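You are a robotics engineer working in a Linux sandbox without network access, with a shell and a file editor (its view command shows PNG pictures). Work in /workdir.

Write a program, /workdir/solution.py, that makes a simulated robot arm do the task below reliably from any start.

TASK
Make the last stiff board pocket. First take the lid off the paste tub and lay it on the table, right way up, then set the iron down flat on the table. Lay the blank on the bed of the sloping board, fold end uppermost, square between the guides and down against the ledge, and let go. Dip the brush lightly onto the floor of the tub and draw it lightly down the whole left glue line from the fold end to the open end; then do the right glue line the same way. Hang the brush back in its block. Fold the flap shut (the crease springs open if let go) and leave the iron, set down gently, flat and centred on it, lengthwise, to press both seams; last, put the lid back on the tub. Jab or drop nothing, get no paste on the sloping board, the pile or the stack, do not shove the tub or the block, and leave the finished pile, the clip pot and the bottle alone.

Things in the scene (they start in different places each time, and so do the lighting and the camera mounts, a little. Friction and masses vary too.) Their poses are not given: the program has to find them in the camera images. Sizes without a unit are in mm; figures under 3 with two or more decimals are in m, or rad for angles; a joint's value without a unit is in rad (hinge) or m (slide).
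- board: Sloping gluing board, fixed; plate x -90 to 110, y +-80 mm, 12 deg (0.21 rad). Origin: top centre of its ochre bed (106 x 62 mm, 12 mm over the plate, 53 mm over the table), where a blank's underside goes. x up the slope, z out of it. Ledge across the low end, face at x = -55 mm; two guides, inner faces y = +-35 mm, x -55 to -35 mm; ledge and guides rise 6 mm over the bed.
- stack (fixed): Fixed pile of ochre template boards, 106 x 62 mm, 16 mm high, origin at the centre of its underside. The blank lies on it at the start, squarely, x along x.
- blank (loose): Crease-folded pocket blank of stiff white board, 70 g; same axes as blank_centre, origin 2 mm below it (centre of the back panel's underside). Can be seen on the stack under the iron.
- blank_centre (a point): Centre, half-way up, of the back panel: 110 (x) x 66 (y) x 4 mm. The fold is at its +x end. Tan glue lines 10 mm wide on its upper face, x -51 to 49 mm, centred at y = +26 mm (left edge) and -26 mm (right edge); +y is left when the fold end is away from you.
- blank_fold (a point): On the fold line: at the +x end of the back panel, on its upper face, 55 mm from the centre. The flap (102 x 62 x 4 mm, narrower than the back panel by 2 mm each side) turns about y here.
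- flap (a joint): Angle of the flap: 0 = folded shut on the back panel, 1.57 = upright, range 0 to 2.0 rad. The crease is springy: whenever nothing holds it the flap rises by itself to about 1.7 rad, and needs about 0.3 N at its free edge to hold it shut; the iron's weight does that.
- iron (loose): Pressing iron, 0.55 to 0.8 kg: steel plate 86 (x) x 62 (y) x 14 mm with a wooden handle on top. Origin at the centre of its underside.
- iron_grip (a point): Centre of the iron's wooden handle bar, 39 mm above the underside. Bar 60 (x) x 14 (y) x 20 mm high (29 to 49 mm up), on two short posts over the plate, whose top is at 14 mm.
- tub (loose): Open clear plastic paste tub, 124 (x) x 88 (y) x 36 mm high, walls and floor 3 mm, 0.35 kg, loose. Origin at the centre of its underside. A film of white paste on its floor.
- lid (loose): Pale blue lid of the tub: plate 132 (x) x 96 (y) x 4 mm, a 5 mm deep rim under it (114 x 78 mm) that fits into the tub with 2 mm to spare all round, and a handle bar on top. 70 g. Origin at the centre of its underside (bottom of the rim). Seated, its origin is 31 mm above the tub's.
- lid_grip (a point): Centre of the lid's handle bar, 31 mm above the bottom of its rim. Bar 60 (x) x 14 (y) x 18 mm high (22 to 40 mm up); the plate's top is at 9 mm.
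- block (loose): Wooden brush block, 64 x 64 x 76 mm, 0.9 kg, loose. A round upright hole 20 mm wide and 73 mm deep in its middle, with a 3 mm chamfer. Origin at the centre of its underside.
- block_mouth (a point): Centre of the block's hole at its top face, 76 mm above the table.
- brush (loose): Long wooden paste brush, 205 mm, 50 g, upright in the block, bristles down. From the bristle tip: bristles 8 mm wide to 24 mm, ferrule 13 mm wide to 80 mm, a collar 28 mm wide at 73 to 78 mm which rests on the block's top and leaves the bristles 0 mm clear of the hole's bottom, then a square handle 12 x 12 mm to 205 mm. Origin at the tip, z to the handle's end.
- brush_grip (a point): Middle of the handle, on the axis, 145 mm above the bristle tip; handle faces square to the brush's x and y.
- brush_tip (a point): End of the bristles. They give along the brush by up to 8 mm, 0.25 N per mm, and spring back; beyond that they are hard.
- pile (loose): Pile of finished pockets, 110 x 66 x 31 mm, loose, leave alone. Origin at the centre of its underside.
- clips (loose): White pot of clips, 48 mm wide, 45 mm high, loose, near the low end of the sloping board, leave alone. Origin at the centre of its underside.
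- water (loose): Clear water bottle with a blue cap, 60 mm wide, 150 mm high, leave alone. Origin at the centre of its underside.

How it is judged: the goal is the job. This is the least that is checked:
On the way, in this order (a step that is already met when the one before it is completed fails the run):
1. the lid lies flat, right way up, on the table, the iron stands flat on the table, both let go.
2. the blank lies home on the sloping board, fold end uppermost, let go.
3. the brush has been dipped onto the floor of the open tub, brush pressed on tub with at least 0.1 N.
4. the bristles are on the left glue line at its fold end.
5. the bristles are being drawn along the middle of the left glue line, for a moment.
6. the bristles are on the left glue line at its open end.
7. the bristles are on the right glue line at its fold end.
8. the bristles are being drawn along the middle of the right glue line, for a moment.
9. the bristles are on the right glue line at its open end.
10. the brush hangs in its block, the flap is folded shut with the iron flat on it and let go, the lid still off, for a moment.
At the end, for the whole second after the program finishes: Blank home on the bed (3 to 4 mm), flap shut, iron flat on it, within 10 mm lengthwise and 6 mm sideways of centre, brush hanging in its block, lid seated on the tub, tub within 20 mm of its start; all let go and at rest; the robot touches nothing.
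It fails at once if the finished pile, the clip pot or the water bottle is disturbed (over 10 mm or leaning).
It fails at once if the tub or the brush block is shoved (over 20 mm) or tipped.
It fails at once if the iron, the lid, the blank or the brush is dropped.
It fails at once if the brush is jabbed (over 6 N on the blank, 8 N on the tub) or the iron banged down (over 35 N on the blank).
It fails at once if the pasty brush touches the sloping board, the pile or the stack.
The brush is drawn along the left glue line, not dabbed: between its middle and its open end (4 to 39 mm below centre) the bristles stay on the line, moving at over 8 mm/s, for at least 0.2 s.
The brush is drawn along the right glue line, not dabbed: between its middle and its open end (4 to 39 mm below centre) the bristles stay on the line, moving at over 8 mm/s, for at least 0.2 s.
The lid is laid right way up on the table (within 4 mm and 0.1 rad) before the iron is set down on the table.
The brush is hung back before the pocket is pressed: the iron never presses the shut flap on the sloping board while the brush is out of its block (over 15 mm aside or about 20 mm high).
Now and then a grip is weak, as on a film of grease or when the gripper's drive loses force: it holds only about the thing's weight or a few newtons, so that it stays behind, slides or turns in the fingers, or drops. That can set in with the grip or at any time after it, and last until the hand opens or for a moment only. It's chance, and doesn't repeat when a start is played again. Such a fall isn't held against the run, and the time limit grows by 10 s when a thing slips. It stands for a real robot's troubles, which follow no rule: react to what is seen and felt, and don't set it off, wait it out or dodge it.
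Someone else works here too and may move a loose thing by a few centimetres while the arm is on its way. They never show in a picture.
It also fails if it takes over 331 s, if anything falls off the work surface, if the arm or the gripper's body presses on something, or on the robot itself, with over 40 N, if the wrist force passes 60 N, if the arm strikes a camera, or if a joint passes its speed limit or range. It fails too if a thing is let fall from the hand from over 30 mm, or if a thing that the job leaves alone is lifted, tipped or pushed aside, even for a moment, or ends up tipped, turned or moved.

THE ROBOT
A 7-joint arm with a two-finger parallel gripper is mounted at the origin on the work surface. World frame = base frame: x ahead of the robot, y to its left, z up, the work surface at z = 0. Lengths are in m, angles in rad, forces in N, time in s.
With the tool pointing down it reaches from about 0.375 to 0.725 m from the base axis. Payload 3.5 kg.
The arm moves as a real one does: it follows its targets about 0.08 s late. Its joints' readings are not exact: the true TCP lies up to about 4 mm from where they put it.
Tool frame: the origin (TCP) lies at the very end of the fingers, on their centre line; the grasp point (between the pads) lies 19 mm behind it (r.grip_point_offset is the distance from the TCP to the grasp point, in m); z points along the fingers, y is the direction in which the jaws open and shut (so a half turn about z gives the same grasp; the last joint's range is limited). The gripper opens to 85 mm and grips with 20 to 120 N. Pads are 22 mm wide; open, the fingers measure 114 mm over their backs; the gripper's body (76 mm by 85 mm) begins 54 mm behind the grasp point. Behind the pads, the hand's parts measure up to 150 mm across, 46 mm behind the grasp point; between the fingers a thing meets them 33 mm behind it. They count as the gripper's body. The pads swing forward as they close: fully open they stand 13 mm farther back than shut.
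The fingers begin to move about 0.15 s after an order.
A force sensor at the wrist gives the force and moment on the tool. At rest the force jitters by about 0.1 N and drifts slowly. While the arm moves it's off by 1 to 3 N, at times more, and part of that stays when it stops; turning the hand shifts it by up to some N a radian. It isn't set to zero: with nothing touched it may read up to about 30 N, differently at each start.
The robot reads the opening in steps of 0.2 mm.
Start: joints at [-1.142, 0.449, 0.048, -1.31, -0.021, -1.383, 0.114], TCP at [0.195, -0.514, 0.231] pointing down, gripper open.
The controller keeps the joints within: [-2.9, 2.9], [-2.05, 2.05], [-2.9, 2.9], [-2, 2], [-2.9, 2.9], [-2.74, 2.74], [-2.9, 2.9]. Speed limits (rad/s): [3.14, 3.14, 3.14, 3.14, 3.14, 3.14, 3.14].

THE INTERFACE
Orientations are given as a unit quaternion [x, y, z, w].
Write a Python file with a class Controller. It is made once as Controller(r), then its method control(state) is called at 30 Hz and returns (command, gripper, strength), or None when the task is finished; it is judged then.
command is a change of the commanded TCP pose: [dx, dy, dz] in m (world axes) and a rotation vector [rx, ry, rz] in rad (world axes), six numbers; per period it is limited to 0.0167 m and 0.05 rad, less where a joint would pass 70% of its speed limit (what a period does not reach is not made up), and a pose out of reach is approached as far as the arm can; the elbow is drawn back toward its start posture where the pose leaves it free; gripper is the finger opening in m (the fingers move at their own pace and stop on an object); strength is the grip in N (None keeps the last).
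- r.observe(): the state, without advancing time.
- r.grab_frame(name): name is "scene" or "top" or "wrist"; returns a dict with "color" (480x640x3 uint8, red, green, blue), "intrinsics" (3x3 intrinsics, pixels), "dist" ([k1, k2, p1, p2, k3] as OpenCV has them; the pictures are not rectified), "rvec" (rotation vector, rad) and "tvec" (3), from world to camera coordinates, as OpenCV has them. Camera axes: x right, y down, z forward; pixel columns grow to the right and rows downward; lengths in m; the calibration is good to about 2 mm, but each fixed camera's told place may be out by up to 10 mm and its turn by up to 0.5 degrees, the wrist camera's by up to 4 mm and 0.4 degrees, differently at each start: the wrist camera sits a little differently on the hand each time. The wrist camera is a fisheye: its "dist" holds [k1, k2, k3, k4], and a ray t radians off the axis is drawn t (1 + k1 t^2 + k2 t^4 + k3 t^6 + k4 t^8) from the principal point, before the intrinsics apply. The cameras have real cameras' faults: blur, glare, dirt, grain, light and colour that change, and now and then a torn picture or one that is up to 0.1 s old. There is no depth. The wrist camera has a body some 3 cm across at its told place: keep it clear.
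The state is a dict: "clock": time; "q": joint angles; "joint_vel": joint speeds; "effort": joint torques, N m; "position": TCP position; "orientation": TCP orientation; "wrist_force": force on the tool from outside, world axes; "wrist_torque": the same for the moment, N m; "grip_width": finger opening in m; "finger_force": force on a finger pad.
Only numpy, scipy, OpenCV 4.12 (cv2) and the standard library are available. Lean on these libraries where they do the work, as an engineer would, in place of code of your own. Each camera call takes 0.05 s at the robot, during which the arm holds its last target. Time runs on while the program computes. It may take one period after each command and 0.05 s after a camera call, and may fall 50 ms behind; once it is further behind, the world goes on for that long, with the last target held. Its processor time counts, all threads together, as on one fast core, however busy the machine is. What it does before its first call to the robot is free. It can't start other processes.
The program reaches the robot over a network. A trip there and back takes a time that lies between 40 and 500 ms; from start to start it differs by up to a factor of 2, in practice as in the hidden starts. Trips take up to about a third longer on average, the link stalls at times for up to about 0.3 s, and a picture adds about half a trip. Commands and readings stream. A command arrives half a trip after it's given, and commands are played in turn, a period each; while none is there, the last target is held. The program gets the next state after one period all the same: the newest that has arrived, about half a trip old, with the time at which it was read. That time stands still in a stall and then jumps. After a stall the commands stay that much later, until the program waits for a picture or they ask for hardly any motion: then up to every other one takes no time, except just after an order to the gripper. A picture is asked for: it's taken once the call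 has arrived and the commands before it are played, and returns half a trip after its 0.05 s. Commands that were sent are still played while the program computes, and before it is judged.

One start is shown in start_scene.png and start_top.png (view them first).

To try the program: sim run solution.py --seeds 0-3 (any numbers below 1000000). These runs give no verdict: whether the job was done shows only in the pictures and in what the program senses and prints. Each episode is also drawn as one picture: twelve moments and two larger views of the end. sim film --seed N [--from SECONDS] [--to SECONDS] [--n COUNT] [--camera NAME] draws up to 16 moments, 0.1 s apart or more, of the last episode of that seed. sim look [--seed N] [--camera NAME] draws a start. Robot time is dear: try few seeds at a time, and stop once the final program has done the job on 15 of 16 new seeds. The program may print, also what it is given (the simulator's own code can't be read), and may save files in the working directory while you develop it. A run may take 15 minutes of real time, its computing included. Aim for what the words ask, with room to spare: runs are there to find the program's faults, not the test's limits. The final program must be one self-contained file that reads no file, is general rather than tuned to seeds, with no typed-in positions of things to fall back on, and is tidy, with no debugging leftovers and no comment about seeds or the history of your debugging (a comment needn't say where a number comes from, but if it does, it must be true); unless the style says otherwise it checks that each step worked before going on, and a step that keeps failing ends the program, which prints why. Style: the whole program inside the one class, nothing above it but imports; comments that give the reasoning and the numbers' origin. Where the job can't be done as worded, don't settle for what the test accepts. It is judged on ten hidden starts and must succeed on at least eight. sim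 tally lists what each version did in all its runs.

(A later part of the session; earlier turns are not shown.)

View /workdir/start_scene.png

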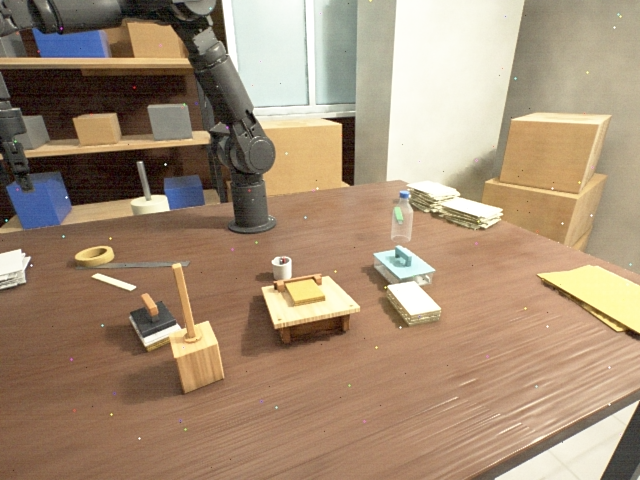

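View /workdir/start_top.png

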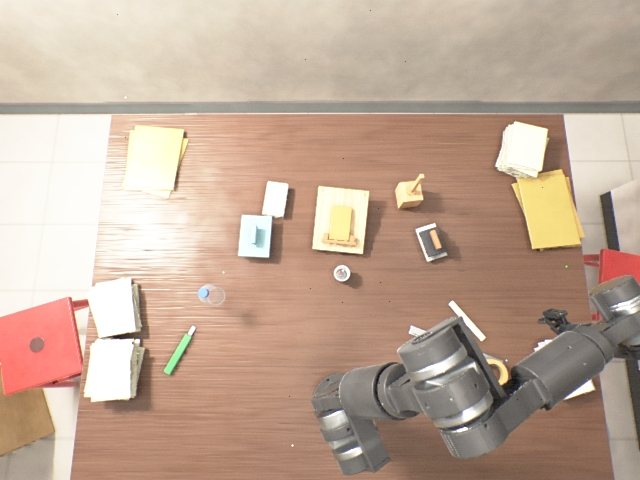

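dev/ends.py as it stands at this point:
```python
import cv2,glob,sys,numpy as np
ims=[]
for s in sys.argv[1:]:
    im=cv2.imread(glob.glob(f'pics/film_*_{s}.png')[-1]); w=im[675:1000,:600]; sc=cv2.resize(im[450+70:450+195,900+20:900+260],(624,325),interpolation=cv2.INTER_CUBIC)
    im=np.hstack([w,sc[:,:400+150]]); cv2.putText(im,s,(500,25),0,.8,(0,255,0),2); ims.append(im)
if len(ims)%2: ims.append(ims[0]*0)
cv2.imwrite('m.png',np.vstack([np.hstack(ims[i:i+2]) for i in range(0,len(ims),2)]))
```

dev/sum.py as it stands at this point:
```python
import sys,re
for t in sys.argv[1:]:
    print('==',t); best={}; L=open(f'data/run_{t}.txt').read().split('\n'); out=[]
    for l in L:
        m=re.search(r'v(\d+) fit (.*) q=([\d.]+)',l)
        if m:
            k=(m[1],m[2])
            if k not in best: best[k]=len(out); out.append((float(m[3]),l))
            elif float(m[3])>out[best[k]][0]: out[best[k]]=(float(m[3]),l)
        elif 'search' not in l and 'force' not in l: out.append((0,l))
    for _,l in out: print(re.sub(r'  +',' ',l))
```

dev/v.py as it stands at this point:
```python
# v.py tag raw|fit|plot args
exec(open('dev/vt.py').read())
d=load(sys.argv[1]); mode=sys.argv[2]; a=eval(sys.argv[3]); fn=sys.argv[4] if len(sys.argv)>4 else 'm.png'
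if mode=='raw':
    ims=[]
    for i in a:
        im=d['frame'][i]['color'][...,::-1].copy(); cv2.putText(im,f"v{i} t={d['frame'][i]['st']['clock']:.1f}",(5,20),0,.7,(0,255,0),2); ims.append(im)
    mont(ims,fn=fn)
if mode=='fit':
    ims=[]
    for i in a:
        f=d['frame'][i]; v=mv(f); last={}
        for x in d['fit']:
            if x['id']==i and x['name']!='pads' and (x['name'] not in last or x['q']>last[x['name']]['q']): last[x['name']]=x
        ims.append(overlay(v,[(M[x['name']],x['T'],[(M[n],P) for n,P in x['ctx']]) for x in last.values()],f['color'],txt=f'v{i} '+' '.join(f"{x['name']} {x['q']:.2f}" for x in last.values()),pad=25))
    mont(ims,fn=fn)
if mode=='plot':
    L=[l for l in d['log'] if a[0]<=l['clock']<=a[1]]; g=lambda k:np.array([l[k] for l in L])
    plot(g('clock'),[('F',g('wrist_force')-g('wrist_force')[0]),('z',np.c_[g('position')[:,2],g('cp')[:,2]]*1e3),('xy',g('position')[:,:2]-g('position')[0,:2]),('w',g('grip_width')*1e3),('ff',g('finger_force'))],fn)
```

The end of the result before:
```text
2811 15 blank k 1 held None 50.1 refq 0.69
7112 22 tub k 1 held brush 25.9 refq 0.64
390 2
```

```bash
cd /workdir && awk 'length>115' solution.py; md5sum solution.py; sim run solution.py --seeds 204-207 | grep -v -E "done:|drawn|printed"
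```

```text
7851f1ba2b9b26073b10c18dda7faaf6  solution.py
seed 204: ran (218.98 s, 3.62 s of it while the program computed)
  peaks (forces smoothed over 0.04 s; joint_speed as a share of its limit): {'wrist_N': 11.64, 'joint_speed': 0.27}
     217.5 s  the pocket is made
seed 205: ran (255.68 s, 3.02 s of it while the program computed)
  peaks (forces smoothed over 0.04 s; joint_speed as a share of its limit): {'wrist_N': 11.74, 'joint_speed': 0.31}
     103.1 s  try 1 to paste both lines failed: the grip on the brush is weak
     254.1 s  the pocket is made
seed 206: ran (217.27 s, 3.02 s of it while the program computed)
  peaks (forces smoothed over 0.04 s; joint_speed as a share of its limit): {'wrist_N': 9.33, 'joint_speed': 0.23}
     215.7 s  the pocket is made
seed 207: ran (240.05 s, 3.59 s of it while the program computed)
  peaks (forces smoothed over 0.04 s; joint_speed as a share of its limit): {'wrist_N': 10.53, 'joint_speed': 0.23}
      43.5 s  try 1 to set the iron on the table failed: the grip on the iron is weak
     238.5 s  the pocket is made
4 run
```

```bash
cd /workdir && sim run solution.py --seeds 208-211 | grep -v -E "done:|drawn|printed"; python3 dev/ends.py 204 205 206 207 208 209 210 211
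```

View /workdir/m.png

```text
seed 208: ran (233.9 s, 3.61 s of it while the program computed)
  peaks (forces smoothed over 0.04 s; joint_speed as a share of its limit): {'wrist_N': 10.23, 'joint_speed': 0.25}
     232.3 s  the pocket is made
seed 209: ran (224.58 s, 5.85 s of it while the program computed)
  peaks (forces smoothed over 0.04 s; joint_speed as a share of its limit): {'wrist_N': 12.61, 'joint_speed': 0.37}
      77.4 s  try 1 to lay the blank on the bed failed: the blank caught on a guide
     113.2 s  try 2 to lay the blank on the bed failed: the blank caught on a guide
     149.8 s  try 3 to lay the blank on the bed failed: the blank caught on a guide
     186.5 s  try 4 to lay the blank on the bed failed: the blank caught on a guide
     223.1 s  try 5 to lay the blank on the bed failed: the blank caught on a guide
     223.1 s  stopped: could not lay the blank on the bed in 5 tries
seed 210: ran (230.04 s, 3.51 s of it while the program computed)
  peaks (forces smoothed over 0.04 s; joint_speed as a share of its limit): {'wrist_N': 11.15, 'joint_speed': 0.22}
      20.1 s  try 1 to lay the lid on the table failed: the grip on the lid is weak
     228.5 s  the pocket is made
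seed 211: ran (222.62 s, 3.27 s of it while the program computed)
  peaks (forces smoothed over 0.04 s; joint_speed as a share of its limit): {'wrist_N': 10.32, 'joint_speed': 0.27}
     221.1 s  the pocket is made
4 run
```

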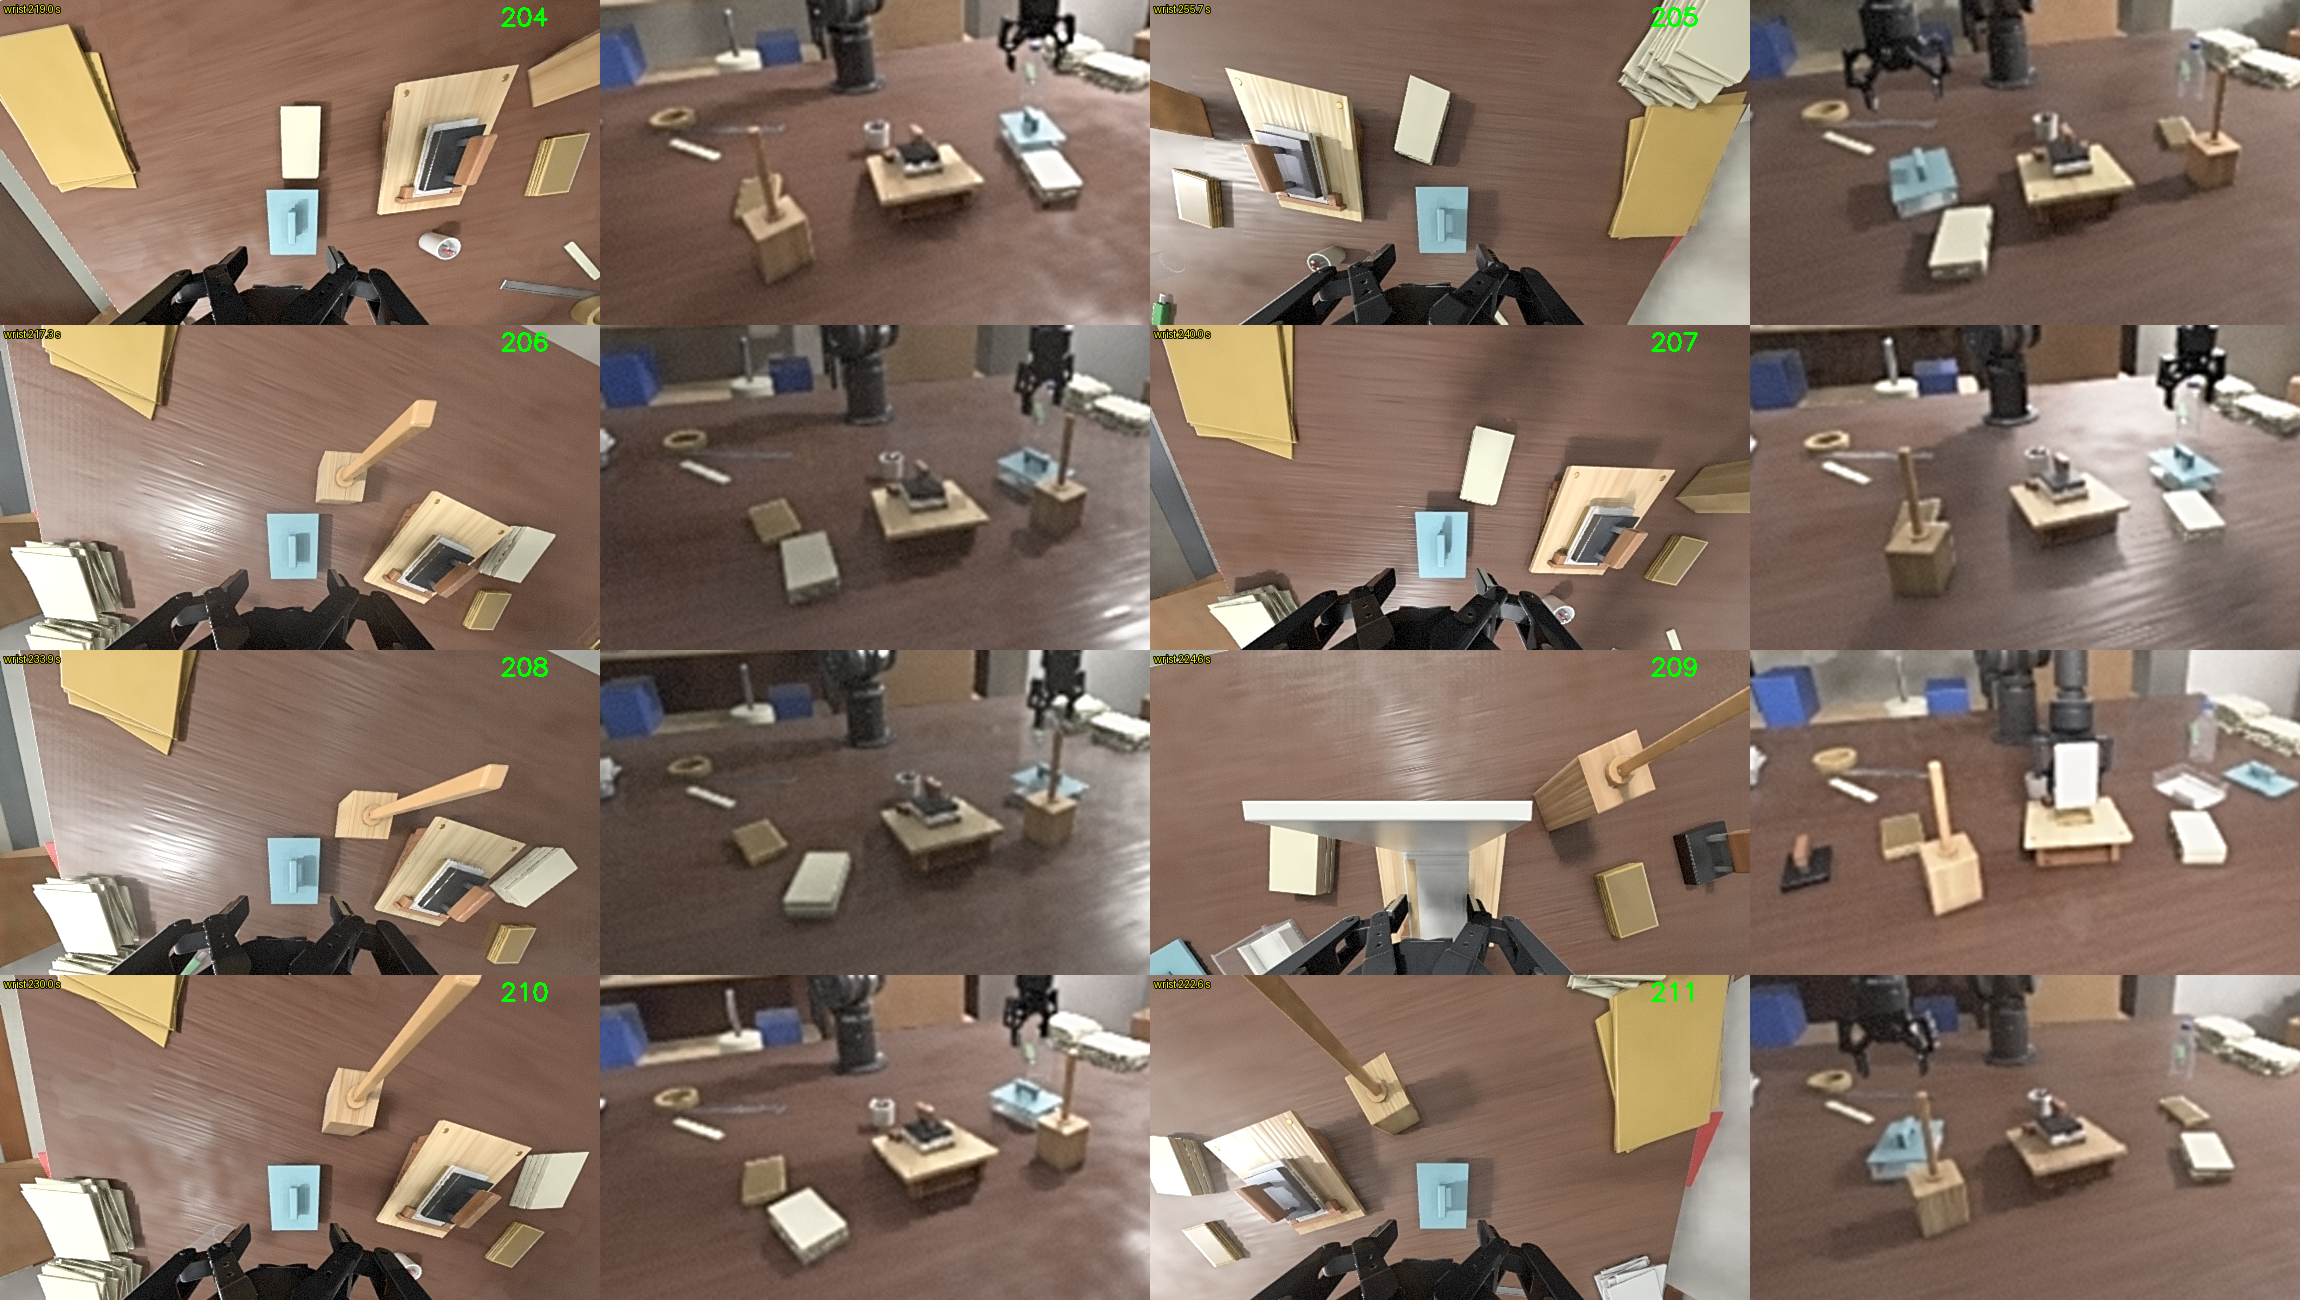

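```bash
cd /workdir && cp solution.py dev/v14.py; (cat dev/run.py; cat <<'E'
    def recover(s):
        raise s.Failure('end of test')
        yield
E
) > dev/runs.py; sim run dev/runs.py --seeds 209; T=$(ls -t data/run_*.txt | head -1 | grep -o '[0-9]*'); echo $T; python3 dev/sum.py $T | cut -c1-150; python3 dev/v.py $T fit "[1,2,5,15,16,18]" m.png;  python3 dev/v.py $T plot "(68,80)" p.png
```

View /workdir/m.png

```text
seed 209: ran (20.76 s, 1.18 s of it while the program computed)
  peaks (forces smoothed over 0.04 s; joint_speed as a share of its limit): {'wrist_N': 5.1, 'joint_speed': 0.19}
  printed:
    TAG 10364
      11.5 s  done: find the things
      19.2 s  try 1 to lay the lid on the table failed: the grip on the lid is weak
      19.2 s  stopped: end of test
seed 209 drawn, picture: /workdir/pics/film_52_209.png
1 run
10364
== 10364
 5.0 v1 fit board q=0.60 [536.9 6.5 52.1 -11.7 -12. 0.3] d=[ 0.1 1.7 0.3 -0.4 0.4 55.6]
 5.0 v1 fit lid q=0.88 [467.8 287.7 30.9 17.2 0. 0.1] d=[ 0.4 -0.8 -0.1 1.3 0.2 80.2]
 5.0 v1 fit pile q=0.98 [632.4 199.3 -0.5 -17.9 0. 0.1] d=[ -6.8 9.8 -0.5 1.3 0.1 -12.1]
 5.0 v1 fit block q=0.91 [ 632.7 -202.5 -0.3 12.8 -0.1 0. ] d=[ -3. 15. -0.3 -0. -1.6 -76.8]
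 5.0 v1 fit iron q=0.94 [ 462.2 -281.3 23.5 9.1 0. 0. ] d=[-1.3 -2.8 -0.5 0.1 0.9 58.6]
 7.9 v2 fit pads q=0.82 [ 539.9 -4.8 151. -10.1 -0.1 -179.9] d=[-0.9 -0.6 -1.1 0. -0. -0. ]
 8.9 v3 fit pads q=0.65 [ 539.9 -5.6 151.1 -10.1 -0.1 -179.9] d=[-1. -0.3 -1.2 0. 0. 0.1]
 10.0 v4 fit pads q=0.81 [ 538.6 -5. 148.8 -10.1 -0.1 -179.9] d=[-2.5 -0.6 1.1 -0.1 -0. 0.1]
 11.5 v5 fit board q=0.71 [537.8 6.1 50.3 -11.8 -11.9 -0. ] d=[ 0.4 -0.3 -2.8 -0.3 1.7 -0.1]
 11.5 >> done: find the things
 15.9 v6 fit lid q=1.00 [466.1 286.1 28.3 17.3 0.2 -0. ] d=[-2.1 -1. -0. -0.3 2.9 1. ]
 17.8 v7 fit lid q=1.00 [466.1 286. 28. 17.2 0.1 -0. ] d=[-0.1 -0.2 -0.4 -0.1 1.4 -0.3]
 19.2 >> try 1 to lay the lid on the table failed: the grip on the lid is weak
 19.2 >> stopped: end of test

Traceback (most recent call last):
  File "/workdir/dev/v.py", line 12, in <module>
    f=d['frame'][i]; v=mv(f); last={}
      ~~~~~~~~~~^^^
IndexError: list index out of range
Traceback (most recent call last):
  File "/workdir/dev/v.py", line 19, in <module>
    plot(g('clock'),[('F',g('wrist_force')-g('wrist_force')[0]),('z',np.c_[g('position')[:,2],g('cp')[:,2]]*1e3),('xy',g('position')[:,:2]-g('position')[0,:2]),('w',g('grip_width')*1e3),('ff',g('finger_force'))],fn)
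                                           ~~~~~~~~~~~~~~~~^^^
IndexError: index 0 is out of bounds for axis 0 with size 0
```

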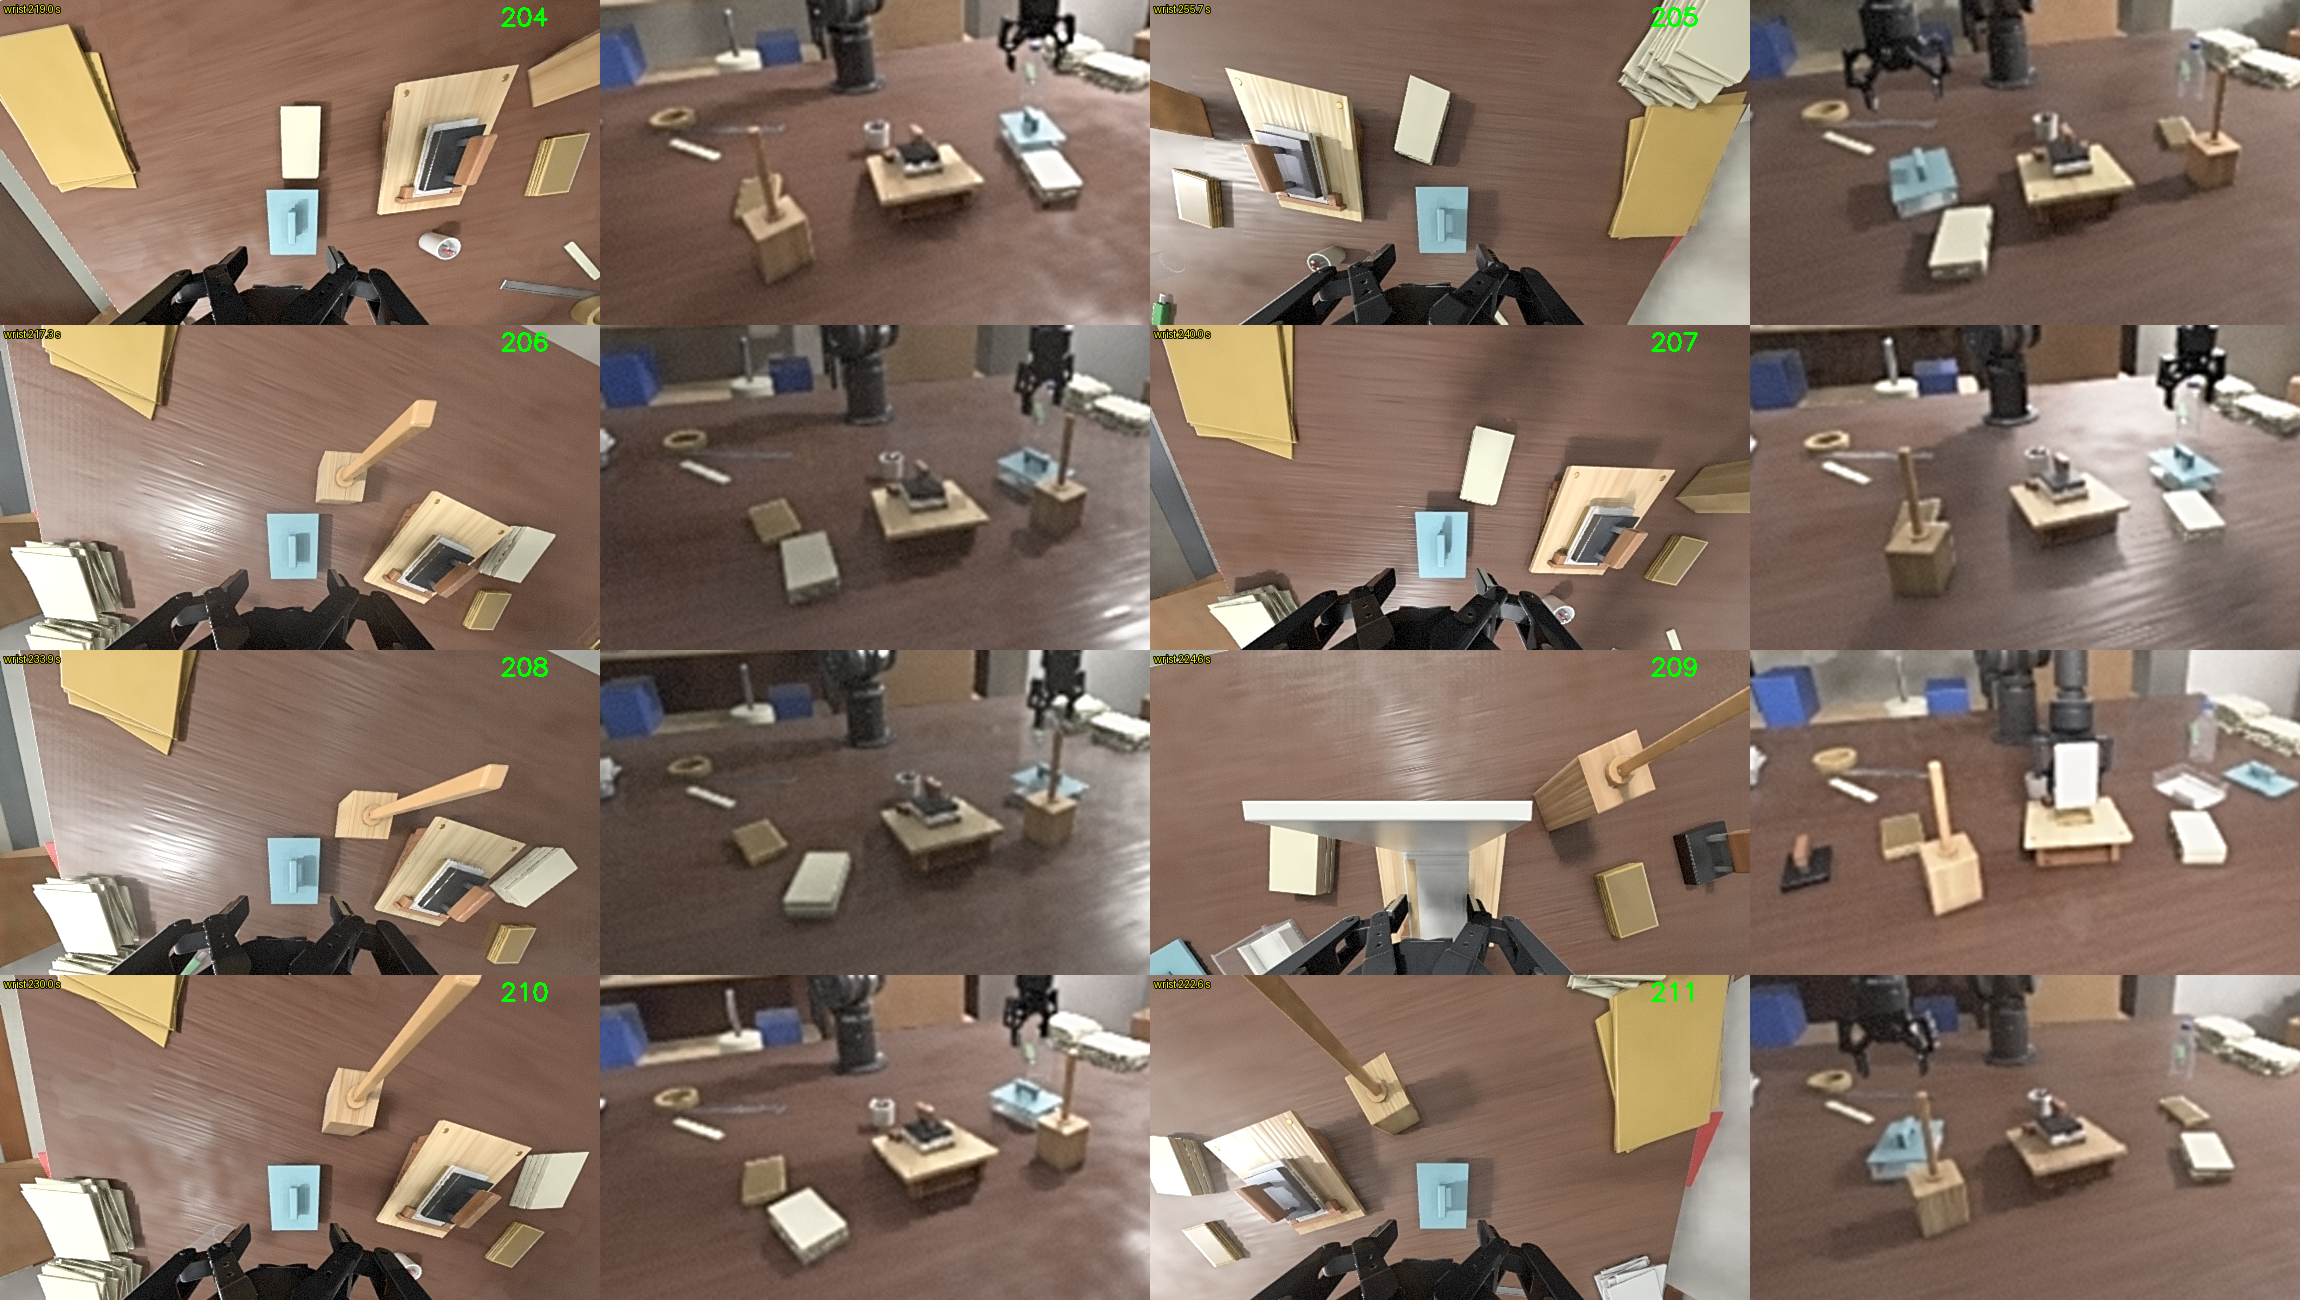

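```bash
cd /workdir && (cat dev/run.py; cat <<'E'
    def recover(s):
        if s.held=='blank' and abs(s.gap(s.where['board'],s.hand())[1])<0.02: raise s.Failure('end of test')
        yield from Inner.recover(s)
    def paste(s):
        raise s.Failure('end of test')
        yield
E
) > dev/runs.py; sim run dev/runs.py --seeds 209; T=10364; python3 dev/sum.py $T | cut -c1-150; python3 dev/v.py $T fit "sorted({1,2,3,4,5,len(d['frame'])-1,len(d['frame'])-2,len(d['frame'])-3,len(d['frame'])-4})" m.png
```

View /workdir/m.png

```text
seed 209: ran (77.79 s, 1.45 s of it while the program computed)
  peaks (forces smoothed over 0.04 s; joint_speed as a share of its limit): {'wrist_N': 9.65, 'joint_speed': 0.37}
  printed:
    TAG 10364
      11.2 s  done: find the things
      31.0 s  done: lay the lid on the table
      53.4 s  done: set the iron on the table
      76.3 s  try 1 to lay the blank on the bed failed: the blank caught on a guide
      76.3 s  stopped: end of test
seed 209 drawn, picture: /workdir/pics/film_53_209.png
1 run
== 10364
 5.0 v1 fit board q=0.60 [536.9 6.5 52.1 -11.7 -12. 0.3] d=[ 0.1 1.7 0.3 -0.4 0.4 55.6]
 5.0 v1 fit lid q=0.88 [467.8 287.7 30.9 17.2 0. 0.1] d=[ 0.4 -0.8 -0.1 1.3 0.2 80.2]
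 5.0 v1 fit pile q=0.98 [632.4 199.3 -0.5 -17.9 0. 0.1] d=[ -6.8 9.8 -0.5 1.3 0.1 -12.1]
 5.0 v1 fit block q=0.91 [ 632.7 -202.5 -0.3 12.8 -0.1 0. ] d=[ -3. 15. -0.3 -0. -1.6 -76.8]
 5.0 v1 fit iron q=0.94 [ 462.2 -281.3 23.5 9.1 0. 0. ] d=[-1.3 -2.8 -0.5 0.1 0.9 58.6]
 7.7 v2 fit pads q=0.83 [ 540.1 -5.7 151. -10.1 -0.1 -179.9] d=[-0.8 -0.1 -1.1 0. 0. -0. ]
 8.7 v3 fit pads q=0.64 [ 539.9 -5.6 151. -10.1 -0.1 -179.9] d=[-0.9 -0.4 -1.1 0. 0. 0.1]
 9.8 v4 fit pads q=0.81 [ 538.4 -5. 148.8 -10.1 -0.1 -179.9] d=[-2.5 -0.6 1.1 -0.1 -0. 0.1]
 11.2 v5 fit board q=0.72 [537.8 6.3 50.4 -11.8 -11.9 -0. ] d=[ 0.3 -0. -2.7 -0.3 1.7 -0.2]
 11.2 >> done: find the things
 15.7 v6 fit lid q=1.00 [466. 286.4 28.4 17.3 0.2 -0. ] d=[-2.1 -0.7 0. -0.3 2.9 1.1]
 17.4 v7 fit lid q=1.00 [466.1 286.2 28. 17.2 0.1 -0. ] d=[ 0. -0.1 -0.4 -0.1 1.4 -0.5]
 21.1 v8 fit lid q=1.00 [465.8 286.2 58. 17.3 0.3 0. ] d=[ 0.4 -0.2 -0.2 -0. 2.9 0.6]
 23.8 v9 fit lid q=1.00 [465.8 469.8 27.4 17.2 0.1 -0. ] d=[ 0.2 -0.4 -0. -0. 2.3 -0.4]
 28.8 feel lid travel=13.0 felt=7.58 lag=0.43 took 4.5
 31.0 v10 fit lid q=1.00 [465. 470.1 -3.2 17.4 0.2 -0. ] d=[-0.1 0.1 0.2 -0.5 3.4 1.1]
 31.0 >> done: lay the lid on the table
 37.5 v11 fit iron q=0.85 [ 465.5 -281.9 21.4 8.7 -0. 0. ] d=[ 3.1 -1.1 -0. 0.2 -0.8 -7.5]
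 37.5 v11 fit shut blank q=0.97 [ 464.9 -281.3 14.3 7.9 0.1 0. ] d=[ -0.4 0.7 1. 0.1 1.1 -13.2]
 39.3 v12 fit iron q=0.93 [ 465.8 -282.2 22.3 8.9 0. 0.1] d=[ 0.3 -0.4 1. 1.9 0.6 4.9]
 46.8 v13 fit iron q=0.84 [ 524.8 -409.9 26.9 8.9 0. -0.1] d=[-0.3 0.2 -0.9 -0.6 0. 3.6]
 51.2 feel iron travel=13.0 felt=6.01 lag=0.42 took 3.9
 53.4 v14 fit iron q=0.80 [ 525. -409.6 -2.5 8.7 -0.1 -0. ] d=[ 0. 0.4 -1. 0.1 0.1 -79.3]
 53.4 >> done: set the iron on the table
 57.8 v15 fit blank q=0.70 [ 464.4 -281.5 14.4 7.8 0. 0. ] d=[-0.6 -0.1 0. 0.1 -0.8 -1.5]
 62.9 feel None travel=10.0 felt=None lag=0.42 took 3.9
 63.8 v16 fit blank q=0.69 [ 464.4 -281.7 14.5 7.7 0. 0. ] d=[ 0. -0.3 0.1 0.8 0.1 -1.2]
 67.2 v17 fit blank q=0.71 [ 464.2 -281.7 82.2 7.8 0.1 0.1] d=[ 0. -0.4 0.1 1.1 1.5 -0.7]
 71.3 v18 fit blank q=0.64 [533.8 5.8 83.6 -11.8 -12.1 -0. ] d=[ 0. -0.9 3.3 -0.1 -3.3 -1. ]
 71.3 v18 fit board q=0.81 [537.7 5.7 50.2 -11.8 -11.9 -0. ] d=[-0. -0.6 -0.2 -0. -0. -0.1]
 75.7 feel blank travel=14.0 felt=5.36 lag=0.43 took 3.9
 76.3 >> try 1 to lay the blank on the bed failed: the blank caught on a guide
 76.3 >> stopped: end of test
```

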